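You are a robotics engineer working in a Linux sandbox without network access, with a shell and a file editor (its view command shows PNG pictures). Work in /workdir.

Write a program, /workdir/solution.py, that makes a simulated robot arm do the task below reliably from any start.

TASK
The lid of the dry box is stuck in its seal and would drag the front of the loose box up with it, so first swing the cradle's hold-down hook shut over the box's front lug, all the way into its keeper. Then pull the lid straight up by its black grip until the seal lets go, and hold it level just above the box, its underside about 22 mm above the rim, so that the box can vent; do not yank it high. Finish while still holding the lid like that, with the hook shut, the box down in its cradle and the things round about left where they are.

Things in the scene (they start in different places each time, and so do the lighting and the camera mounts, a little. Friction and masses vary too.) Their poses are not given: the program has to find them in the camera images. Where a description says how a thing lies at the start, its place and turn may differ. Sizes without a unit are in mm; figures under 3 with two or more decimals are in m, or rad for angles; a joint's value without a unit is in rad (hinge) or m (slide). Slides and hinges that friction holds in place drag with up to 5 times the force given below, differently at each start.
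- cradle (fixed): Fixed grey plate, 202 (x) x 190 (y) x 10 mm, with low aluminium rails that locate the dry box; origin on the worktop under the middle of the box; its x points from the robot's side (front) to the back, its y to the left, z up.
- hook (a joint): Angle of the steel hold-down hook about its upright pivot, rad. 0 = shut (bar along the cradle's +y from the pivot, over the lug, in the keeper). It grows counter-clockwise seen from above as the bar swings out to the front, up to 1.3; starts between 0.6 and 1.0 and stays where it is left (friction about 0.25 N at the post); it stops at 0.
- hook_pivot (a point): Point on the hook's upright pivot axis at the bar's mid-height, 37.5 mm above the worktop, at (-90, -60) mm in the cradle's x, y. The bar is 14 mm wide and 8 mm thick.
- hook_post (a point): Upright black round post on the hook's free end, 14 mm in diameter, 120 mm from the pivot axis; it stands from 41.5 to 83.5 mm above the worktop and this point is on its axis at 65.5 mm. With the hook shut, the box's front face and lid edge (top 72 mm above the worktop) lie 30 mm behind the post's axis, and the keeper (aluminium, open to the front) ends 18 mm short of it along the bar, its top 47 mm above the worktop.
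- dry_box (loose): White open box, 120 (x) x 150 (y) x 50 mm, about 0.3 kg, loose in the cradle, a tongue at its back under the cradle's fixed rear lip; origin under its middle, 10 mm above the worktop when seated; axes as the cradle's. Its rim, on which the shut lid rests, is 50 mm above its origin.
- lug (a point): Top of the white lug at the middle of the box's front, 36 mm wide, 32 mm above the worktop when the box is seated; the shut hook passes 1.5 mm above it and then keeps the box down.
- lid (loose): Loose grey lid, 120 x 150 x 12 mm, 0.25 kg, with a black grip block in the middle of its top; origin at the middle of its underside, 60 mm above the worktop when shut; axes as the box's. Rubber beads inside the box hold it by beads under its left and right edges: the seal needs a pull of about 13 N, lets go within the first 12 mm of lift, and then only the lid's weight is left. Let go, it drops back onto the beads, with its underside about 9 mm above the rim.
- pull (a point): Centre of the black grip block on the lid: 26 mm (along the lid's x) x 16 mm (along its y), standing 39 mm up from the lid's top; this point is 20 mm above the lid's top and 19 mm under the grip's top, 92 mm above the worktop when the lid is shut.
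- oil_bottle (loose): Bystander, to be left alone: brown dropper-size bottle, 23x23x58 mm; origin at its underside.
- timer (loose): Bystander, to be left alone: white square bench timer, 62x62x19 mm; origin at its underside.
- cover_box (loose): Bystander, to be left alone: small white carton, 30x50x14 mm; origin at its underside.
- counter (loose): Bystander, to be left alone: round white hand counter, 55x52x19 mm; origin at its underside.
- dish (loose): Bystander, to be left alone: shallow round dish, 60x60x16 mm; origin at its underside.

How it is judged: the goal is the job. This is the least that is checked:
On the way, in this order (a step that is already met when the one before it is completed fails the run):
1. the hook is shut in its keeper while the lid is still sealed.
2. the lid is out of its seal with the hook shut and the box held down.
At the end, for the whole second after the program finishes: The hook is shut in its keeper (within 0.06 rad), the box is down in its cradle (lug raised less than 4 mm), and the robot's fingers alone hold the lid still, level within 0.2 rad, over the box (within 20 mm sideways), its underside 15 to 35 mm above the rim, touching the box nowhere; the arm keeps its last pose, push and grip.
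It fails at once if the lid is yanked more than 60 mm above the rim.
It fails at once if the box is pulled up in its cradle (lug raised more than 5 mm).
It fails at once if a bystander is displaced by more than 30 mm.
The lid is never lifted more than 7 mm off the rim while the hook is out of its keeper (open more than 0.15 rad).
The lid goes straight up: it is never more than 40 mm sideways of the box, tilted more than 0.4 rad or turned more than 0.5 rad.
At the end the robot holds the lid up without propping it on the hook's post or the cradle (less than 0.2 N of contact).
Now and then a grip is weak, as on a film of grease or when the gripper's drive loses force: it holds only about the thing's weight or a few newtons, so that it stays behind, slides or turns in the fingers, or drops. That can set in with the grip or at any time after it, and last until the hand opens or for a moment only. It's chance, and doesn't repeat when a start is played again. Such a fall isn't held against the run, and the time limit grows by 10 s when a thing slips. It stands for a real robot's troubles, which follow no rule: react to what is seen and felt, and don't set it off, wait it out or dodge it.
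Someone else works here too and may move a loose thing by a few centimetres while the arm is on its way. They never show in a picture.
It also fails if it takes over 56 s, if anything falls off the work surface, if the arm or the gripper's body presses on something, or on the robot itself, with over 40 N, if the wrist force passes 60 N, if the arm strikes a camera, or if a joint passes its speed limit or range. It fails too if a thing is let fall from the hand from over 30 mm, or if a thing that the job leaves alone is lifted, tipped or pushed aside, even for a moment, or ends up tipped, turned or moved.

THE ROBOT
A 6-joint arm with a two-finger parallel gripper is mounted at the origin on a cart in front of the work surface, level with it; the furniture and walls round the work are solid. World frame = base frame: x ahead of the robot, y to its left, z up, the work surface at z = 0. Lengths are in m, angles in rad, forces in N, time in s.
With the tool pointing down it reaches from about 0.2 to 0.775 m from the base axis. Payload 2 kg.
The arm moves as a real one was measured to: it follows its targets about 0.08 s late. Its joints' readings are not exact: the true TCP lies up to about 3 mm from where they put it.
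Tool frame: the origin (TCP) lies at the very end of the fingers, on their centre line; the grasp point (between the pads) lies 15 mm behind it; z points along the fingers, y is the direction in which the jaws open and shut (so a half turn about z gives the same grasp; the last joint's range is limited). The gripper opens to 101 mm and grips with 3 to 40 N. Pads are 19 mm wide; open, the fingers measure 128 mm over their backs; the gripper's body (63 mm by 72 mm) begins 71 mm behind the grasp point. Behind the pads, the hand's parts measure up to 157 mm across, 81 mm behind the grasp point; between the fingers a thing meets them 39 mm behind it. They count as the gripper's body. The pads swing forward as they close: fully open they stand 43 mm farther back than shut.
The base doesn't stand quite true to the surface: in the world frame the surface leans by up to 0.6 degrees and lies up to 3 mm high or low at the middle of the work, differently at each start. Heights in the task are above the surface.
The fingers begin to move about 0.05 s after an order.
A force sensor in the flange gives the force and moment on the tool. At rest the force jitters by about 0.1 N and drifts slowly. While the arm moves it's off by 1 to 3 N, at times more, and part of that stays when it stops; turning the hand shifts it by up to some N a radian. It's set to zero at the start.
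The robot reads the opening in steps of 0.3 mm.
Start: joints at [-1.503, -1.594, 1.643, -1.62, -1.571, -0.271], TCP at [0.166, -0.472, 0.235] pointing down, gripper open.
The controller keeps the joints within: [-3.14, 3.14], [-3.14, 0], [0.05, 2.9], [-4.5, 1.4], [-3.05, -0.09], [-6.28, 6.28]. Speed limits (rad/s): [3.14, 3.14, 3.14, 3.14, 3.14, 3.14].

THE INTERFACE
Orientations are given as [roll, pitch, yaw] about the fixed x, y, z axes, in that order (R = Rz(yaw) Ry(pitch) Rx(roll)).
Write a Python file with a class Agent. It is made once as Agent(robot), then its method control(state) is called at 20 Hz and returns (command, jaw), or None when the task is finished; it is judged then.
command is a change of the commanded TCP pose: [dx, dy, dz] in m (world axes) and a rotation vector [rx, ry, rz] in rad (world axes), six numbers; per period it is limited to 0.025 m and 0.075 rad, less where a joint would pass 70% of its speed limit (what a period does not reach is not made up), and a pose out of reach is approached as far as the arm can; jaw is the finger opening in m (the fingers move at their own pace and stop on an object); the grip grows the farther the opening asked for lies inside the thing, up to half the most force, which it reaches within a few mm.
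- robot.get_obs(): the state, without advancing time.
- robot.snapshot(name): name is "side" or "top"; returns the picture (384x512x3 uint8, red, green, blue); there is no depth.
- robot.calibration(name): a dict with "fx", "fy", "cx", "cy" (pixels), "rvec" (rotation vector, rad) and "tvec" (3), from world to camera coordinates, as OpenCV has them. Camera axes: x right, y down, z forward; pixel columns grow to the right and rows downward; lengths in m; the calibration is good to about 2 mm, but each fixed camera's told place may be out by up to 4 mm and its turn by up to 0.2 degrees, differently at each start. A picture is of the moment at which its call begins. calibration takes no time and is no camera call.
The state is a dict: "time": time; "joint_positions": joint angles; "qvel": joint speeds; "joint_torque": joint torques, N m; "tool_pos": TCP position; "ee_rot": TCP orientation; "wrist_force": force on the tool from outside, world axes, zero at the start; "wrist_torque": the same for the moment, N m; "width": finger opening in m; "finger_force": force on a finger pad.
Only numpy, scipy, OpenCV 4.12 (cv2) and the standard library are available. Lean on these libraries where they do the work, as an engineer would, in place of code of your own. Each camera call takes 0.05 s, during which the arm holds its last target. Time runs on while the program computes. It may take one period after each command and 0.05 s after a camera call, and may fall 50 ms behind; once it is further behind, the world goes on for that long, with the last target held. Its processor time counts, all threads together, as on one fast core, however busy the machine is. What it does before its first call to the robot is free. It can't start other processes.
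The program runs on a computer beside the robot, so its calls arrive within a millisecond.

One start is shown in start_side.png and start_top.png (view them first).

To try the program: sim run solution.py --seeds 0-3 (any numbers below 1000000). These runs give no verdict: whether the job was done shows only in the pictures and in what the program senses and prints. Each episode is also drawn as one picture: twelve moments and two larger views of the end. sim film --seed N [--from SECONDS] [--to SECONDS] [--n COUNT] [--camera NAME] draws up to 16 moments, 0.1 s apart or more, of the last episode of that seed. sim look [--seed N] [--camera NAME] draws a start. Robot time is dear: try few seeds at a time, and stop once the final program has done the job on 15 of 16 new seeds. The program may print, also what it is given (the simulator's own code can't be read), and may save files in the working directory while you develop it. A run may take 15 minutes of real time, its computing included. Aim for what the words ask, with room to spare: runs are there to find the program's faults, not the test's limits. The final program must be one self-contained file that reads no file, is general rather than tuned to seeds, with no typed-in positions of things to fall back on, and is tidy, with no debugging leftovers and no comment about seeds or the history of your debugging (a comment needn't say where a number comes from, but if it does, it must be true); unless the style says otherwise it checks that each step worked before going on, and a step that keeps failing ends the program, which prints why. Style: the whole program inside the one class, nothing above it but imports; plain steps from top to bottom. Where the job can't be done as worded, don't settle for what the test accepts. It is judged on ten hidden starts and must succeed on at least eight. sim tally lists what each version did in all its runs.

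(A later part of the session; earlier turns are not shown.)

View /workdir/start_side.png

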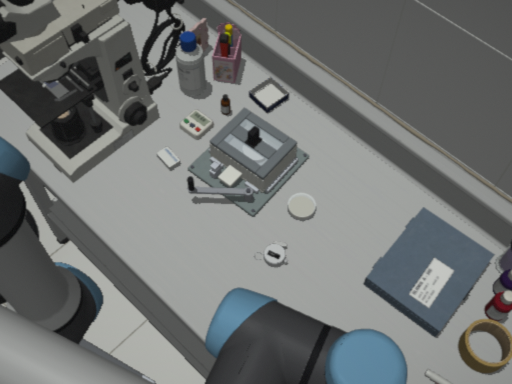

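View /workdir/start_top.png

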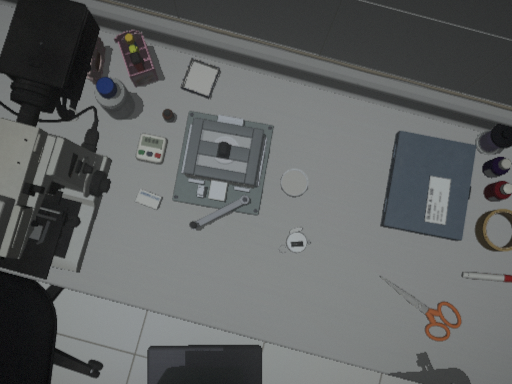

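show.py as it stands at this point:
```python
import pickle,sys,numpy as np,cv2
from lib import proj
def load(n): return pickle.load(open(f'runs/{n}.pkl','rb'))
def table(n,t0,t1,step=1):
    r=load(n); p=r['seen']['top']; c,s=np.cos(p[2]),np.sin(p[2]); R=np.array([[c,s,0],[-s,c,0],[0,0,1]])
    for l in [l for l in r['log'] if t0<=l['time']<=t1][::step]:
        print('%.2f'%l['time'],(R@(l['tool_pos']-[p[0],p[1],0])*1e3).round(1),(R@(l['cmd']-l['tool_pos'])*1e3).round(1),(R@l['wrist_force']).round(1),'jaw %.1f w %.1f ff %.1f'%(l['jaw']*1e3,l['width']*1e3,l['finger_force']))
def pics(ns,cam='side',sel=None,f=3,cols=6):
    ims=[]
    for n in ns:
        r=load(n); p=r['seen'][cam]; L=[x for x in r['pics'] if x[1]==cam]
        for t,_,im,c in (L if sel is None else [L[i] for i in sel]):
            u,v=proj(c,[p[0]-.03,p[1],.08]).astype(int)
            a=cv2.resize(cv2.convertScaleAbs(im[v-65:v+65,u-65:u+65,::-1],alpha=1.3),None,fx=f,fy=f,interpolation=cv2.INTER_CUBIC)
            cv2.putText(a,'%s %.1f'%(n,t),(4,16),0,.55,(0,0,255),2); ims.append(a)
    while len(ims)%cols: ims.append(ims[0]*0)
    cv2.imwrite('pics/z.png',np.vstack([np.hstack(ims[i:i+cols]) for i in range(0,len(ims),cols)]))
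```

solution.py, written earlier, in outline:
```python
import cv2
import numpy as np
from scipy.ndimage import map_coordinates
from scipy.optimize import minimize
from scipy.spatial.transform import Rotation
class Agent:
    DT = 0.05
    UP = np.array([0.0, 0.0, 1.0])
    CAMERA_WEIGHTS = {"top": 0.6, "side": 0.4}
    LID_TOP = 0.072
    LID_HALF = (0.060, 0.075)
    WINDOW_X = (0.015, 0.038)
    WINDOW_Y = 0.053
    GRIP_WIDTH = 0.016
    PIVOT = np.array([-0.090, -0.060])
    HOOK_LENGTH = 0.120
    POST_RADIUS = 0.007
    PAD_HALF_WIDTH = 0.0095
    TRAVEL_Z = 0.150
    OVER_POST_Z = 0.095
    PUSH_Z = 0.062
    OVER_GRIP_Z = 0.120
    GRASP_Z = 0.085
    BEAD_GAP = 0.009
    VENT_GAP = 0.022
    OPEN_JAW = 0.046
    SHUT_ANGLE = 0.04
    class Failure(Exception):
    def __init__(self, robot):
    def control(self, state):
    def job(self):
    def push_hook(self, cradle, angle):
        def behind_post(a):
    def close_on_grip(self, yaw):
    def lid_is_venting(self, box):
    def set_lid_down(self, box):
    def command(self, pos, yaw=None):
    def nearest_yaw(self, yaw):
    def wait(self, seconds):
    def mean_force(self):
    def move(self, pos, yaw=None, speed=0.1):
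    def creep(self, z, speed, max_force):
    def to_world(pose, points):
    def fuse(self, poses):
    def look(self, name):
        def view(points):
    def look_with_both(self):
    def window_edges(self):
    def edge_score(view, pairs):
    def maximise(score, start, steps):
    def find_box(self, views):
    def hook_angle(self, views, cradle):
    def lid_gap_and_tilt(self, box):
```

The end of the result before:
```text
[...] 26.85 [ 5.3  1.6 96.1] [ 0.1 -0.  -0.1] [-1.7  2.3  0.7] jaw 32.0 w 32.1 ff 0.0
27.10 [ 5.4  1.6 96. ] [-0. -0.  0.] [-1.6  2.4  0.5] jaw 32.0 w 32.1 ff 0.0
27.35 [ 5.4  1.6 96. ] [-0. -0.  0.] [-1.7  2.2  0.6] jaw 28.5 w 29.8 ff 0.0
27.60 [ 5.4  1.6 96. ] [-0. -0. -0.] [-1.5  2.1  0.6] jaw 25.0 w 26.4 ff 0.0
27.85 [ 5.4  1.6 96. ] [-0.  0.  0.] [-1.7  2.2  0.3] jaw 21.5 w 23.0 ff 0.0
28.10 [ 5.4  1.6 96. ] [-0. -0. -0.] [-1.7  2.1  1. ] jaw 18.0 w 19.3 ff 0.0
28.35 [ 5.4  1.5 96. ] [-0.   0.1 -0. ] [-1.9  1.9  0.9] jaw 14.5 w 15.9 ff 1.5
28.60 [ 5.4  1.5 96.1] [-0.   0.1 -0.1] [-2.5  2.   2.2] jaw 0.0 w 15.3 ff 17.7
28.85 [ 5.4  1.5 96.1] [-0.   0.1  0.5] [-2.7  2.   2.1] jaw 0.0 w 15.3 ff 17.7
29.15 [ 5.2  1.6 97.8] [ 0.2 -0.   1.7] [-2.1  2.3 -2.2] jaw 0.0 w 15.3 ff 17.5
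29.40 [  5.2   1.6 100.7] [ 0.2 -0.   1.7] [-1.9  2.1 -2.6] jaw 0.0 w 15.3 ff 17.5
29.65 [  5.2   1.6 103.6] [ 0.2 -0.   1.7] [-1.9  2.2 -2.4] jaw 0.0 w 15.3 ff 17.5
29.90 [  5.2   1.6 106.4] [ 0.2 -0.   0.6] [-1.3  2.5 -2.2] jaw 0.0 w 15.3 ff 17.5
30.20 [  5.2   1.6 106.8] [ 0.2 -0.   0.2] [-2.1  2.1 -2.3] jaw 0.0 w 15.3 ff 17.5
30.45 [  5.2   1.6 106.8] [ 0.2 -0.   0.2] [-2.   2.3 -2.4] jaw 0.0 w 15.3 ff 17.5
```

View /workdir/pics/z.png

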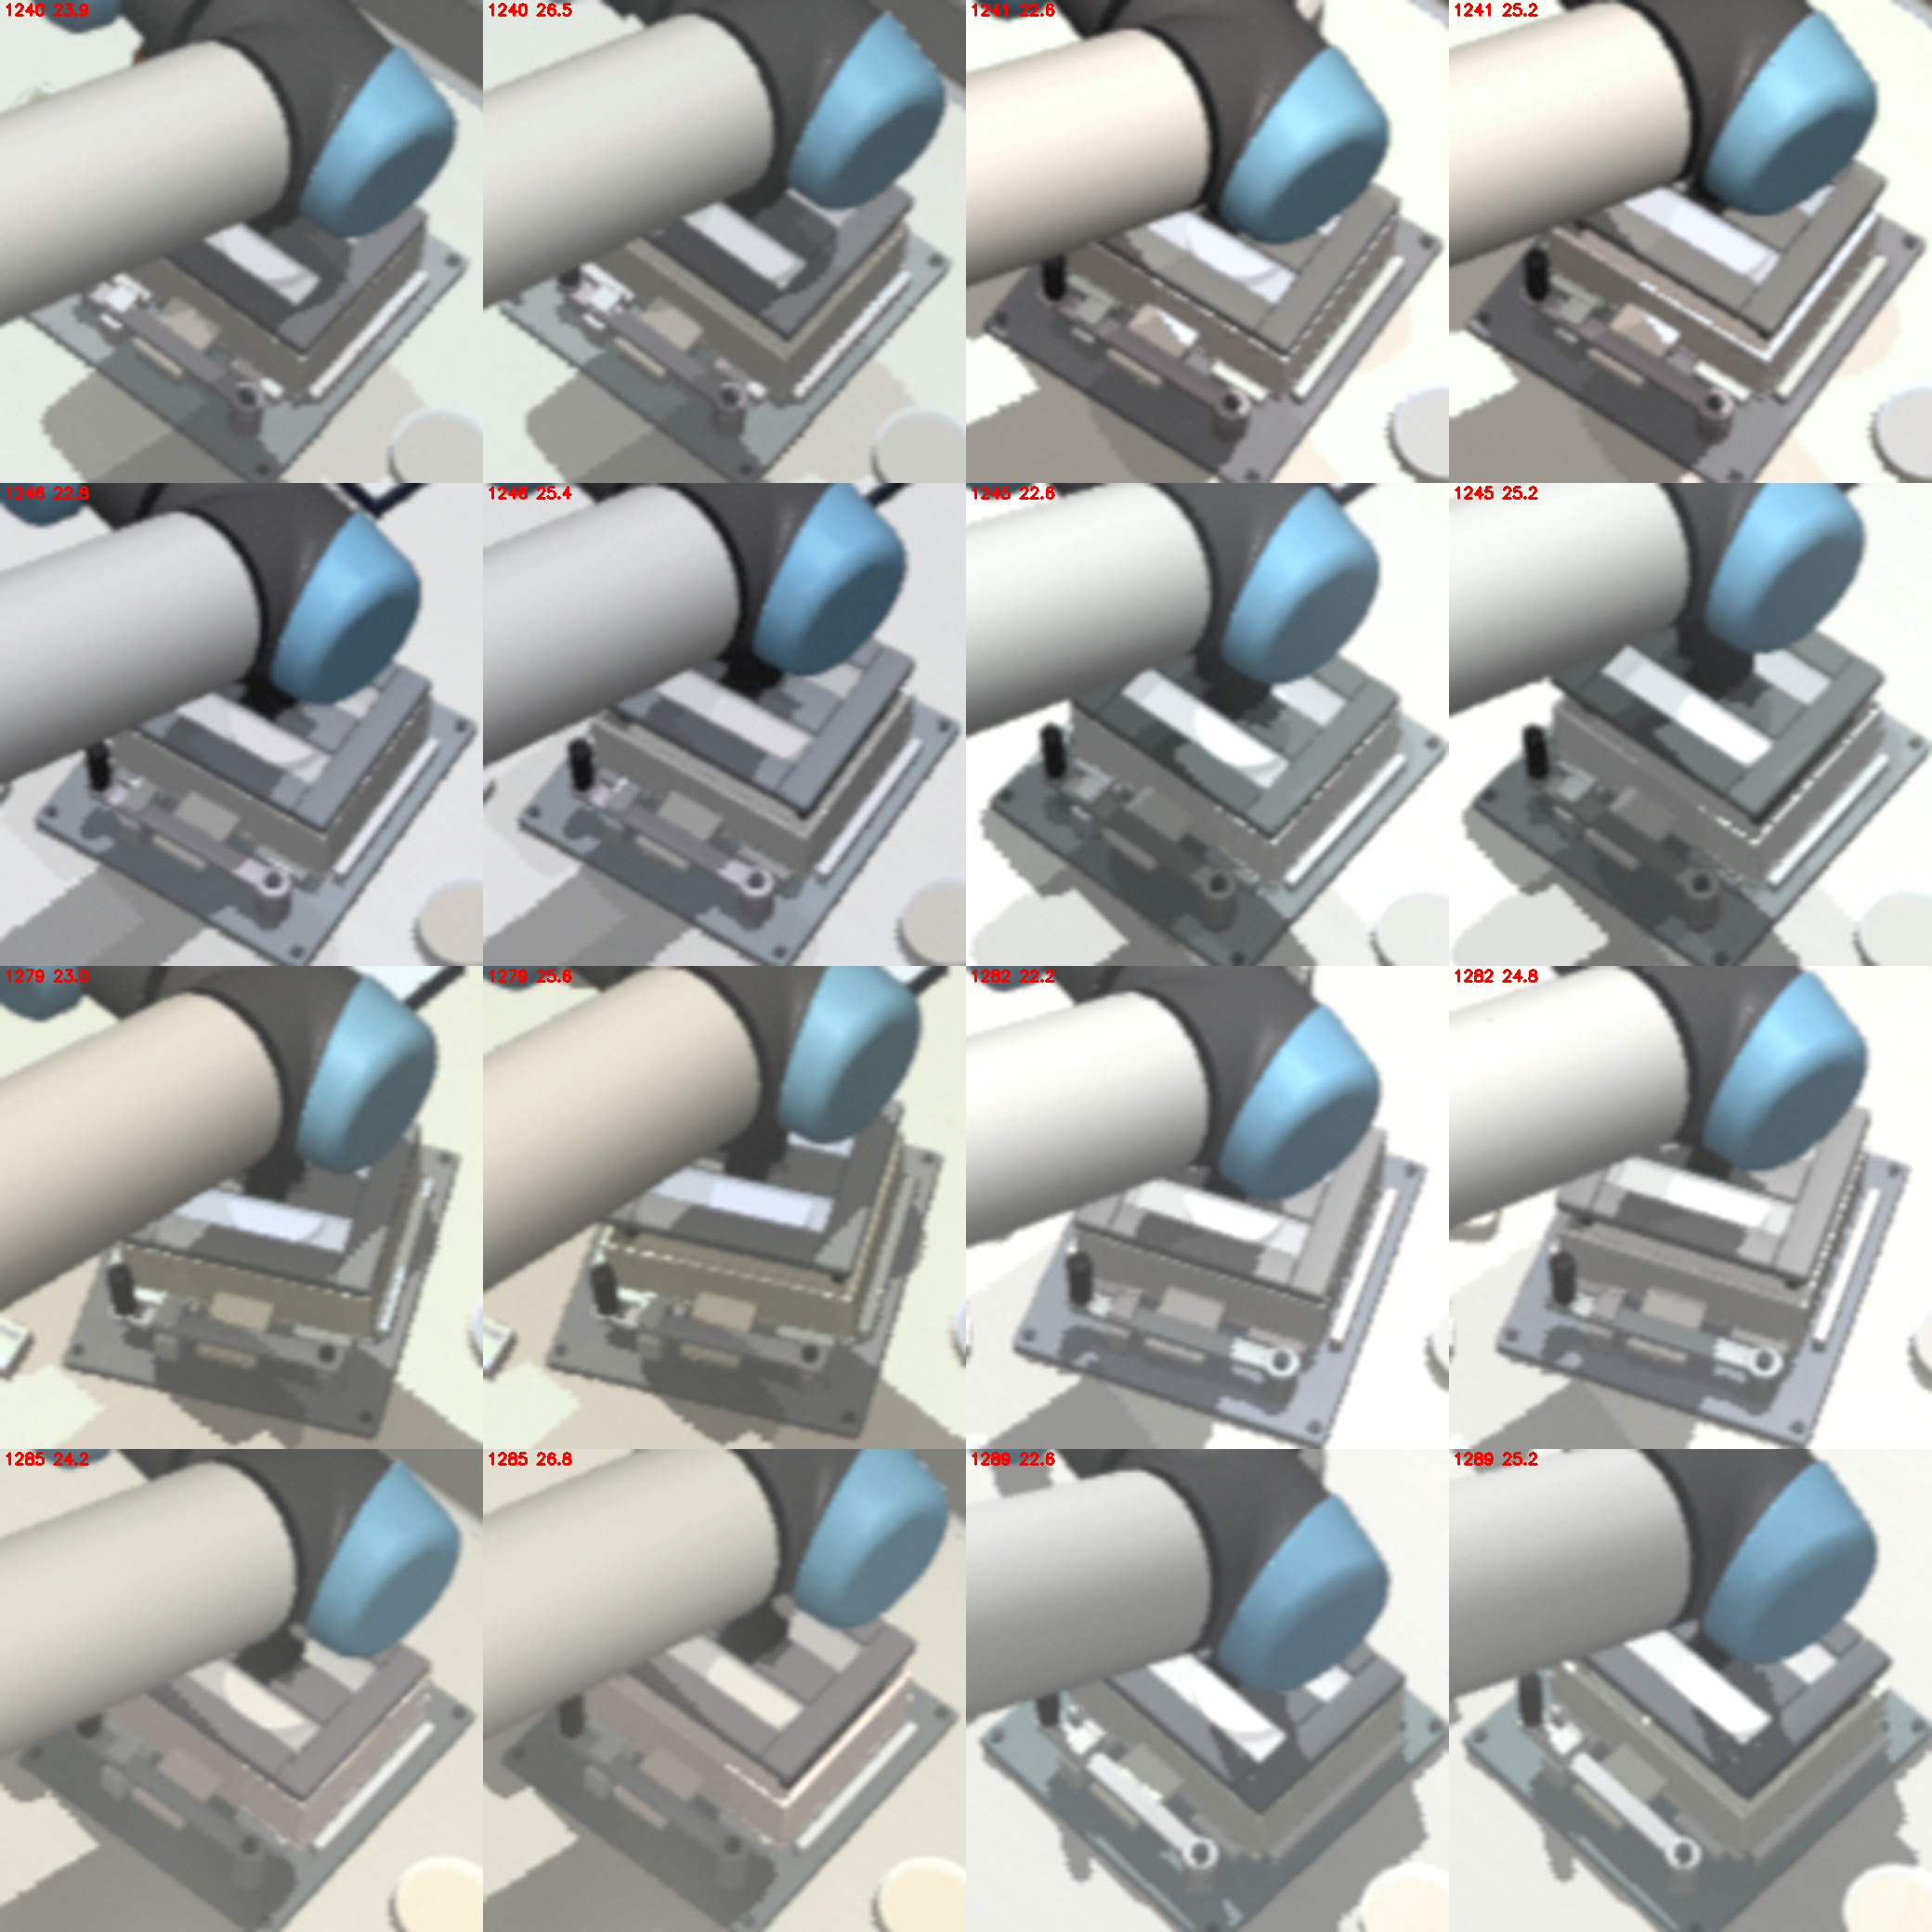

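```bash
cd /workdir; cat solution.py wrap.txt > dev2.py; cat >> dev2.py <<'E'
    def job(s):
        yield from super().job()
        yield from s.move(s.pos+[0,0,.004])
        ax=s.to_world([0,0,s.seen['top'][2]],[0,1,0]); cur=0
        for p in (0,.08,.17,-.08,-.17):
            for k in range(10):
                # turn about a point 12 mm above the fingertips
                a,b=cur+(p-cur)*k/10,cur+(p-cur)*(k+1)/10
                d=(Rotation.from_rotvec(ax*b).apply([0,0,-.012])-Rotation.from_rotvec(ax*a).apply([0,0,-.012]))
                yield np.r_[d,ax*(b-a)],0.0
            cur=p
            yield from s.wait(.3); s.robot.snapshot('side')
E
sim run dev2.py --seeds 4,9,10 | grep -v '^       t'
```

```text
seed 4: ran (37.73 s, 0.17 s of it while the program computed)
  peaks (forces smoothed over 0.04 s; joint_speed as a share of its limit): {'wrist_N': 17.28, 'joint_speed': 0.45}
  printed:
    cradle [ 0.65  -0.187 -0.254] angle 0.97 corr [ 3.4 -0.9  0. ]
    Hook seen at 0.000 rad.
    centred [0. 0. 0.]
    Lid seen 17.6 mm above the rim, tilted 0.03 rad; grip 21 N.
    centred [0. 0. 0.]
    Lid seen 21.1 mm above the rim, tilted 0.06 rad; grip 18 N.
    Done: the hook is shut and the lid is held above the box.
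    runs/1412.pkl
seed 9: ran (30.85 s, 0.25 s of it while the program computed)
  peaks (forces smoothed over 0.04 s; joint_speed as a share of its limit): {'wrist_N': 16.23, 'joint_speed': 0.4}
  printed:
    cradle [ 0.61  -0.119  0.167] angle 0.80 corr [-1.9 -0.3 -0. ]
    Hook seen at 0.005 rad.
    centred [ 0.1 -0.9  0. ]
    Lid seen 18.9 mm above the rim, tilted 0.10 rad; grip 21 N.
    Done: the hook is shut and the lid is held above the box.
    runs/1416.pkl
seed 10: ran (32.81 s, 0.21 s of it while the program computed)
  peaks (forces smoothed over 0.04 s; joint_speed as a share of its limit): {'wrist_N': 17.6, 'joint_speed': 0.43}
  printed:
    cradle [ 0.659 -0.118 -0.214] angle 0.93 corr [ 0.5 -0.1  0. ]
    Hook seen at 0.000 rad.
    centred [-0.4 -2.1  0. ]
    Lid seen 20.2 mm above the rim, tilted 0.05 rad; grip 22 N.
    Done: the hook is shut and the lid is held above the box.
    runs/1414.pkl
seed 4 drawn, picture: /workdir/pics/film_25_4.png
seed 9 drawn, picture: /workdir/pics/film_25_9.png
seed 10 drawn, picture: /workdir/pics/film_25_10.png
3 run
```

```bash
cd /workdir; python3 -c "
from show import *
for n in (1412,):
  r=load(n);print(r['marks']);m=r['marks']
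  table(n,m[1][1]+.2,m[1][1]+3.6,1)
pics([1412,1416,1414],sel=[-5,-4,-3,-2,-1],cols=5,f=3)"
```

View /workdir/pics/z.png

```text
[('close', 20.775), ('pull', 23.675), ('close', 27.975), ('pull', 29.875)]
23.88 [ 4.2 -0.8 85.6] [0.2 0.  1.8] [ 1.2  4.7 -3.3] jaw 0.0 w 15.6 ff 17.6
23.93 [ 4.  -0.7 85.9] [ 0.4 -0.1  2. ] [ 0.8  5.3 -5.7] jaw 0.0 w 15.6 ff 18.0
23.98 [ 4.  -0.7 86.4] [ 0.4 -0.1  2.2] [ 0.9  5.  -6. ] jaw 0.0 w 15.6 ff 18.0
24.02 [ 4.  -0.7 87. ] [ 0.4 -0.1  2.2] [ 1.2  5.6 -5.7] jaw 0.0 w 15.6 ff 18.0
24.07 [ 4.2 -0.7 87.8] [ 0.2 -0.1  1.9] [ 1.7  5.3 -3.9] jaw 0.0 w 15.3 ff 17.6
24.12 [ 4.  -0.7 88.3] [ 0.3 -0.1  2.1] [ 1.3  5.2 -6. ] jaw 0.0 w 15.3 ff 18.3
24.18 [ 4.  -0.7 88.8] [ 0.4 -0.1  2.2] [ 1.2  5.2 -5.9] jaw 0.0 w 15.3 ff 18.2
24.23 [ 4.  -0.7 89.3] [ 0.4 -0.1  2.2] [ 1.1  5.2 -5.9] jaw 0.0 w 15.3 ff 18.2
24.27 [ 3.8 -0.7 89.7] [ 0.6 -0.1  2.5] [  2.7   4.8 -13.3] jaw 0.0 w 15.3 ff 18.6
24.32 [ 3.6 -0.6 89.8] [ 0.8 -0.2  2.9] [  3.7   5.1 -17.5] jaw 0.0 w 15.3 ff 19.0
24.38 [ 3.5 -0.6 90.1] [ 0.9 -0.2  3.3] [  3.5   5.  -17.9] jaw 0.0 w 15.3 ff 19.1
24.43 [ 3.5 -0.6 90.6] [ 0.9 -0.2  3.3] [  3.    5.  -16.3] jaw 0.0 w 15.3 ff 19.4
24.48 [ 3.5 -0.6 91.2] [ 0.9 -0.2  3.3] [  2.3   5.2 -14.8] jaw 0.0 w 15.3 ff 19.6
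24.52 [ 3.5 -0.6 92. ] [ 0.9 -0.2  3.1] [  1.2   5.2 -12.9] jaw 0.0 w 15.3 ff 19.8
24.57 [ 3.5 -0.6 92.7] [ 0.8 -0.2  3. ] [  0.6   5.4 -11.5] jaw 0.0 w 15.3 ff 20.1
24.62 [ 3.6 -0.6 93.4] [ 0.8 -0.2  2.9] [  1.    5.8 -10.3] jaw 0.0 w 15.3 ff 20.2
24.68 [ 3.7 -0.6 94.2] [ 0.7 -0.2  2.7] [ 0.9  5.9 -9.1] jaw 0.0 w 15.3 ff 20.4
24.73 [ 3.7 -0.6 94.9] [ 0.6 -0.1  2.6] [ 0.9  5.7 -8.1] jaw 0.0 w 15.3 ff 20.5
24.77 [ 3.8 -0.6 95.6] [ 0.6 -0.1  2.5] [ 1.5  5.6 -7.1] jaw 0.0 w 15.3 ff 20.6
24.82 [ 3.9 -0.6 96.3] [ 0.5 -0.1  2.4] [ 1.5  5.6 -5.8] jaw 0.0 w 15.3 ff 20.9
24.88 [ 4.  -0.7 97.2] [ 0.3 -0.1  2.1] [ 0.4  3.9 -2.5] jaw 0.0 w 15.3 ff 21.3
24.93 [ 4.1 -0.8 98. ] [ 0.3 -0.   1.9] [ 0.7  4.8 -3.2] jaw 0.0 w 15.3 ff 21.3
24.98 [ 4.2 -0.8 98.6] [ 0.2 -0.   1.8] [ 0.7  4.7 -2.5] jaw 0.0 w 15.3 ff 21.4
25.02 [ 4.2 -0.8 99.3] [ 0.2 -0.   1.8] [ 1.2  4.9 -2. ] jaw 0.0 w 15.3 ff 21.4
25.07 [ 4.2 -0.8 99.9] [0.2 0.  1.7] [ 1.7  5.1 -2.8] jaw 0.0 w 15.3 ff 21.3
25.12 [  4.2  -0.8 100.5] [ 0.2 -0.   1.8] [ 1.7  5.3 -2.8] jaw 0.0 w 15.3 ff 21.3
25.18 [  4.2  -0.7 101.1] [ 0.2 -0.   1.8] [ 1.7  5.4 -3. ] jaw 0.0 w 15.3 ff 21.3
25.23 [  4.2  -0.7 101.6] [ 0.2 -0.   1.8] [ 1.5  5.3 -3.1] jaw 0.0 w 15.3 ff 21.3
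25.27 [  4.2  -0.7 102.2] [ 0.2 -0.   1.8] [ 0.7  5.4 -2.9] jaw 0.0 w 15.3 ff 21.3
25.32 [  4.2  -0.7 102.8] [ 0.2 -0.   1.8] [ 1.   4.7 -3.1] jaw 0.0 w 15.3 ff 21.3
25.38 [  4.2  -0.7 103.4] [ 0.2 -0.   1.8] [ 1.1  4.8 -2.7] jaw 0.0 w 15.3 ff 21.3
25.43 [  4.2  -0.7 104. ] [ 0.2 -0.   1.8] [ 1.   5.1 -3.1] jaw 0.0 w 15.3 ff 21.3
25.48 [  4.2  -0.7 104.6] [ 0.2 -0.   1.8] [ 1.2  4.9 -3. ] jaw 0.0 w 15.3 ff 21.3
25.52 [  4.2  -0.7 105.2] [ 0.2 -0.   1.8] [ 1.4  4.7 -2.9] jaw 0.0 w 15.3 ff 21.3
25.57 [  4.2  -0.7 105.8] [ 0.2 -0.   1.2] [ 1.5  5.1 -3. ] jaw 0.0 w 15.3 ff 21.3
25.62 [  4.2  -0.7 106.4] [ 0.2 -0.   0.6] [ 1.6  5.2 -2.8] jaw 0.0 w 15.3 ff 21.3
25.68 [  4.3  -0.8 106.7] [ 0.1 -0.   0.3] [ 1.7  5.5 -2.9] jaw 0.0 w 15.3 ff 21.3
25.73 [  4.3  -0.8 106.7] [ 0.1 -0.   0.3] [ 1.5  5.4 -2.8] jaw 0.0 w 15.3 ff 21.3
25.77 [  4.2  -0.7 106.7] [ 0.2 -0.   0.3] [ 1.7  5.4 -2.7] jaw 0.0 w 15.3 ff 21.3
25.88 [  4.2  -0.7 106.7] [ 0.2 -0.   0.3] [ 1.4  5.5 -2.8] jaw 0.0 w 15.3 ff 21.3
25.93 [  4.2  -0.7 106.7] [ 0.2 -0.   0.3] [ 1.8  5.4 -2.5] jaw 0.0 w 15.3 ff 21.3
25.98 [  4.2  -0.7 106.7] [ 0.2 -0.   0.3] [ 1.5  5.5 -2.6] jaw 0.0 w 15.3 ff 21.3
26.02 [  4.2  -0.7 106.7] [ 0.2 -0.   0.3] [ 1.6  5.4 -2.8] jaw 0.0 w 15.3 ff 21.3
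26.07 [  4.2  -0.7 106.7] [ 0.2 -0.   0.3] [ 1.4  5.6 -2.8] jaw 0.0 w 15.3 ff 21.3
26.12 [  4.2  -0.7 106.7] [ 0.2 -0.   0.3] [ 1.6  5.5 -2.8] jaw 0.0 w 15.3 ff 21.3
26.18 [  4.2  -0.7 106.7] [ 0.2 -0.   0.3] [ 1.6  5.3 -2.6] jaw 0.0 w 15.3 ff 21.3
26.23 [  4.2  -0.7 106.7] [ 0.2 -0.  -0.4] [ 1.6  5.5 -2.6] jaw 0.0 w 15.3 ff 21.3
26.38 [  4.2  -0.7 106.7] [ 0.2 -0.  -1.1] [ 1.3  5.3 -2.5] jaw 0.0 w 15.3 ff 21.3
26.43 [  4.3  -0.8 106.3] [ 0.1 -0.  -1.5] [ 1.5  5.4 -2.7] jaw 0.0 w 15.3 ff 21.3
26.48 [  4.2  -0.8 105.7] [ 0.1 -0.  -1.5] [ 0.9  5.4 -2.6] jaw 0.0 w 15.3 ff 21.3
26.52 [  4.2  -0.7 104.9] [ 0.2 -0.  -1.5] [ 1.2  4.8 -2.7] jaw 0.0 w 15.3 ff 21.3
26.57 [  4.2  -0.7 104.2] [ 0.2 -0.  -1.5] [ 1.7  5.  -2.3] jaw 0.0 w 15.3 ff 21.3
26.62 [  4.2  -0.7 103.5] [ 0.2 -0.  -1.5] [ 1.4  5.3 -1.8] jaw 0.0 w 15.3 ff 21.3
26.68 [  4.2  -0.7 102.8] [ 0.2 -0.  -1.5] [ 1.3  5.5 -2.3] jaw 0.0 w 15.3 ff 21.3
26.73 [  4.2  -0.7 102. ] [ 0.2 -0.  -1.5] [ 1.   5.3 -1.8] jaw 0.0 w 15.3 ff 21.3
26.77 [  4.2  -0.7 101.3] [ 0.2 -0.  -1.5] [ 1.2  5.4 -2.1] jaw 0.0 w 15.3 ff 21.3
26.82 [  4.2  -0.7 100.6] [ 0.2 -0.  -1.5] [ 1.2  5.6 -2.3] jaw 0.0 w 15.3 ff 21.3
26.88 [ 4.2 -0.7 99.9] [ 0.2 -0.  -1.5] [ 0.8  5.8 -1.8] jaw 0.0 w 15.3 ff 21.3
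26.93 [ 4.3 -0.8 99.3] [0.1 0.1 0. ] [-0.4  5.3  5.9] jaw 0.0 w 15.3 ff 22.5
26.98 [ 4.4 -0.9 99.2] [-0.1  0.1  0.1] [-2.4  5.4  8.5] jaw 32.0 w 15.3 ff 23.0
27.02 [ 4.3 -0.8 99.4] [ 0.   0.1 -0.1] [-0.9  4.8  2.1] jaw 32.0 w 15.3 ff 22.0
27.07 [ 4.4 -0.8 99.4] [-0.  0. -0.] [0.6 5.6 0.3] jaw 32.0 w 20.4 ff 0.0
27.12 [ 4.4 -0.8 99.4] [-0.  0. -0.] [1.1 5.6 0.5] jaw 32.0 w 26.7 ff 0.0
27.18 [ 4.4 -0.8 99.3] [-0.  0. -0.] [1.  5.7 0.5] jaw 32.0 w 31.5 ff 0.0
27.23 [ 4.4 -0.8 99.3] [-0.  0. -0.] [1.1 5.5 0.3] jaw 32.0 w 32.1 ff 0.0
27.27 [ 4.4 -0.8 99.3] [-0.  0. -0.] [1.3 5.7 0.5] jaw 32.0 w 32.1 ff 0.0
```

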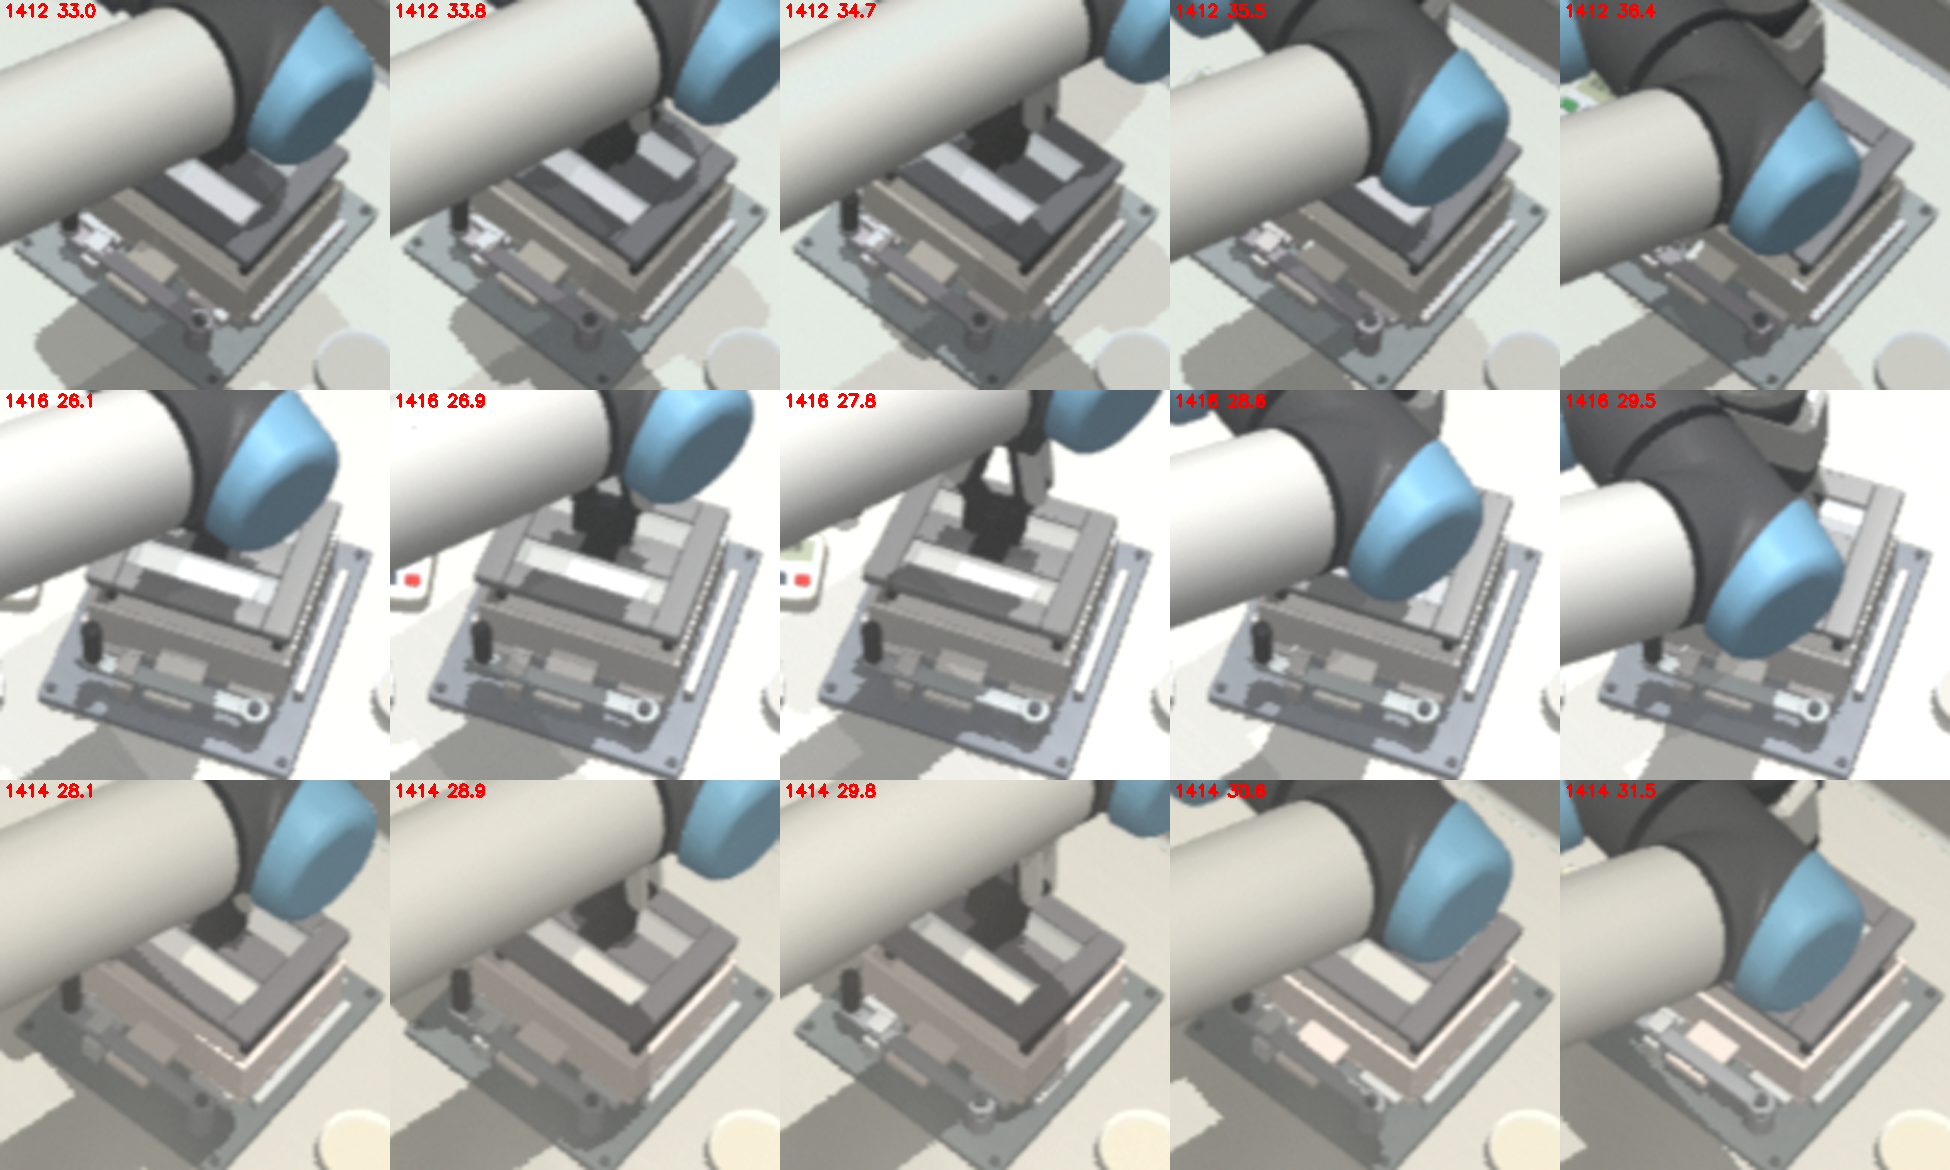

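```bash
cd /workdir; cat > tt.py <<'E'
from show import *
import solution,itertools
from scipy.spatial.transform import Rotation as Ro
A=solution.Agent.__new__(solution.Agent)
def view(p):
    class R: snapshot=staticmethod(lambda n:p[2]); calibration=staticmethod(lambda n:p[3])
    A.robot=R; return A.look('side')
W=A.window_edges(); front=W[:,W[0,:,0]<0]
def outline(z,d=.0015,xf=-.06,yr=-.075):
    p=np.array([(xf,y,z) for y in np.linspace(-.07,.04,45)]+[(x,yr,z) for x in np.linspace(-.055,.055,45)])
    n=np.array([(1,0,0)]*45+[(0,1,0)]*45)*d
    return np.stack([p+n,p-n])
def est(v,box,mode):
    def place(P,l):
        return A.to_world(box,Ro.from_rotvec([0,l[2],0]).apply(P.reshape(-1,3)-[0,0,.025])+[0,l[1],.097+l[0]])
    E=W if mode in(0,3) else front; O=outline(0)
    def sc(l):
        s=A.edge_score(v,place(E,l))*E.shape[1]/106
        if mode>=2:
            a,b=v(place(O,l)).reshape(2,-1); s+=.85*np.abs(np.tanh(3*(a-b))).mean()
        return s
    st=max((np.array([g,0,0]) for g in np.arange(-.004,.036,.001)),key=lambda l:A.edge_score(v,place(front,l)))
    l,b=A.maximise(sc,st,[.002,.001,.05]); return '%5.1f %5.2f'%(l[0]*1e3,l[2]),st[0],A.edge_score(v,place(front,st))
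for n in (1240,1241,1246,1245,1279,1282,1285,1289,1412,1416,1414):
    r=load(n); L=[p for p in r['pics'] if p[1]=='side'][2:]
    if n>1400: L=L[-5:-2]
    for p in L:
        v=view(p); o=[est(v,r['seen']['side'],m) for m in range(4)]
        print(n,'%.1f'%p[0],'1D %.0f (%.2f) | '%(o[0][1]*1e3,o[0][2]),' | '.join(x[0] for x in o))
E
python3 tt.py
```

```text
1240 23.9 1D 0 (0.54) |   -2.1 -0.07 |  -2.1 -0.11 |  -5.0 -0.20 |  -4.6 -0.20
1240 26.0 1D 18 (0.57) |   18.3  0.02 |  16.0 -0.10 |  15.0 -0.06 |  15.1 -0.04
1240 26.5 1D 18 (0.57) |   18.1  0.01 |  15.9 -0.10 |  15.0 -0.06 |  15.1 -0.04
1240 26.5 1D 18 (0.57) |   18.2  0.01 |  15.2 -0.12 |  15.0 -0.06 |  15.1 -0.04
1240 27.8 1D 12 (0.57) |   12.2  0.01 |   8.6 -0.14 |   9.0 -0.06 |   8.9 -0.04
1240 30.1 1D 12 (0.55) |    6.1 -0.21 |  10.0 -0.10 |   9.1 -0.05 |   9.2 -0.07
1240 31.3 1D 22 (0.56) |   23.1  0.05 |  18.8 -0.14 |  18.7 -0.10 |  19.6 -0.01
1240 31.7 1D 22 (0.56) |   23.5  0.06 |  19.0 -0.13 |  18.6 -0.10 |  19.5 -0.01
1241 22.6 1D 1 (0.55) |    1.9  0.05 |   2.1  0.06 |   3.3  0.05 |   3.1  0.06
1241 24.7 1D 22 (0.57) |   21.9  0.02 |  21.9  0.03 |  23.7  0.07 |  23.7  0.06
1241 25.2 1D 22 (0.57) |   21.6  0.02 |  22.0  0.03 |  23.7  0.08 |  23.7  0.06
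1246 22.8 1D 1 (0.60) |    0.4  0.00 |   0.9  0.02 |   3.2  0.06 |   3.3  0.05
1246 24.9 1D 22 (0.59) |   21.7  0.02 |  21.6  0.02 |  23.6  0.08 |  23.9  0.06
1246 25.4 1D 22 (0.59) |   21.6  0.01 |  21.6  0.02 |  23.6  0.08 |  23.9  0.06
1245 22.6 1D 1 (0.90) |   -0.5 -0.02 |  -1.2 -0.05 |   3.1  0.03 |  -2.9 -0.05
1245 24.8 1D 22 (0.92) |   21.3  0.00 |  20.4 -0.03 |  23.6  0.08 |  23.6  0.04
1245 25.2 1D 22 (0.92) |   21.2  0.00 |  20.2 -0.04 |  23.5  0.07 |  23.7  0.04
1279 23.0 1D 0 (0.62) |   -0.4 -0.06 |   0.3 -0.02 |   2.0  0.09 |   1.8  0.10
1279 25.1 1D 21 (0.66) |   21.6  0.01 |  21.4 -0.01 |  23.2  0.05 |  23.2  0.04
1279 25.6 1D 21 (0.65) |   21.6  0.01 |  21.4 -0.01 |  23.1  0.05 |  23.2  0.04
1282 22.2 1D 1 (0.67) |   -1.7 -0.13 |   1.5  0.03 |   2.9  0.09 |   2.9  0.08
1282 24.4 1D 22 (0.69) |   22.9  0.09 |  22.4  0.04 |  23.6  0.09 |  23.5  0.09
1282 24.8 1D 22 (0.69) |   23.0  0.10 |  22.4  0.04 |  23.6  0.08 |  23.4  0.10
1285 24.2 1D 1 (0.42) |    1.7  0.03 |   2.3  0.08 |  -1.8 -0.04 |  -1.7 -0.04
1285 26.4 1D 22 (0.45) |   22.7  0.04 |  22.9  0.07 |  18.0 -0.10 |  18.5 -0.03
1285 26.8 1D 22 (0.45) |   22.6  0.04 |  22.8  0.07 |  18.0 -0.10 |  18.4 -0.03
1289 22.6 1D 0 (0.65) |   -0.9 -0.02 |  -4.5 -0.14 |   3.8  0.05 |   3.7  0.04
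1289 24.8 1D 18 (0.69) |   17.4 -0.02 |  13.8 -0.15 |  13.3 -0.12 |  14.1 -0.08
1289 25.2 1D 18 (0.69) |   17.5 -0.02 |  14.8 -0.12 |  13.2 -0.12 |  14.0 -0.08
1289 25.2 1D 18 (0.69) |   17.5 -0.02 |  14.9 -0.12 |  13.2 -0.12 |  14.0 -0.08
1289 26.6 1D 12 (0.68) |   10.3 -0.04 |   7.4 -0.14 |  15.1  0.03 |  14.8  0.02
1289 28.9 1D 11 (0.66) |   10.8 -0.03 |   7.4 -0.14 |   7.9 -0.07 |   7.8 -0.06
1289 30.1 1D 22 (0.68) |   21.3 -0.02 |  17.0 -0.16 |  18.2 -0.06 |  18.4 -0.06
1289 30.5 1D 22 (0.68) |   21.1 -0.03 |  18.0 -0.13 |  18.2 -0.06 |  18.3 -0.06
1412 33.0 1D 27 (0.56) |   28.3  0.05 |  25.3 -0.09 |  23.1 -0.12 |  24.3 -0.02
1412 33.8 1D 28 (0.59) |   28.1  0.08 |  27.1  0.01 |  24.0 -0.07 |  24.5  0.02
1412 34.7 1D 27 (0.62) |   28.7  0.16 |  28.5  0.12 |  25.7 -0.01 |  25.3  0.10
1416 26.1 1D 26 (0.70) |   26.7  0.08 |  26.1  0.03 |  27.7  0.08 |  27.5  0.09
1416 26.9 1D 25 (0.64) |   26.1  0.12 |  25.9  0.11 |  22.7 -0.04 |  22.2  0.04
1416 27.8 1D 23 (0.57) |   25.4  0.19 |  25.3  0.19 |  22.8  0.03 |  21.8  0.12
1414 28.1 1D 26 (0.46) |   26.6  0.03 |  26.9  0.07 |  28.2  0.11 |  28.4  0.06
1414 28.9 1D 24 (0.55) |   25.0  0.08 |  25.2  0.10 |  21.8 -0.04 |  22.2  0.03
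1414 29.8 1D 24 (0.64) |   26.4  0.20 |  25.9  0.14 |  22.8 -0.01 |  22.7  0.03
```

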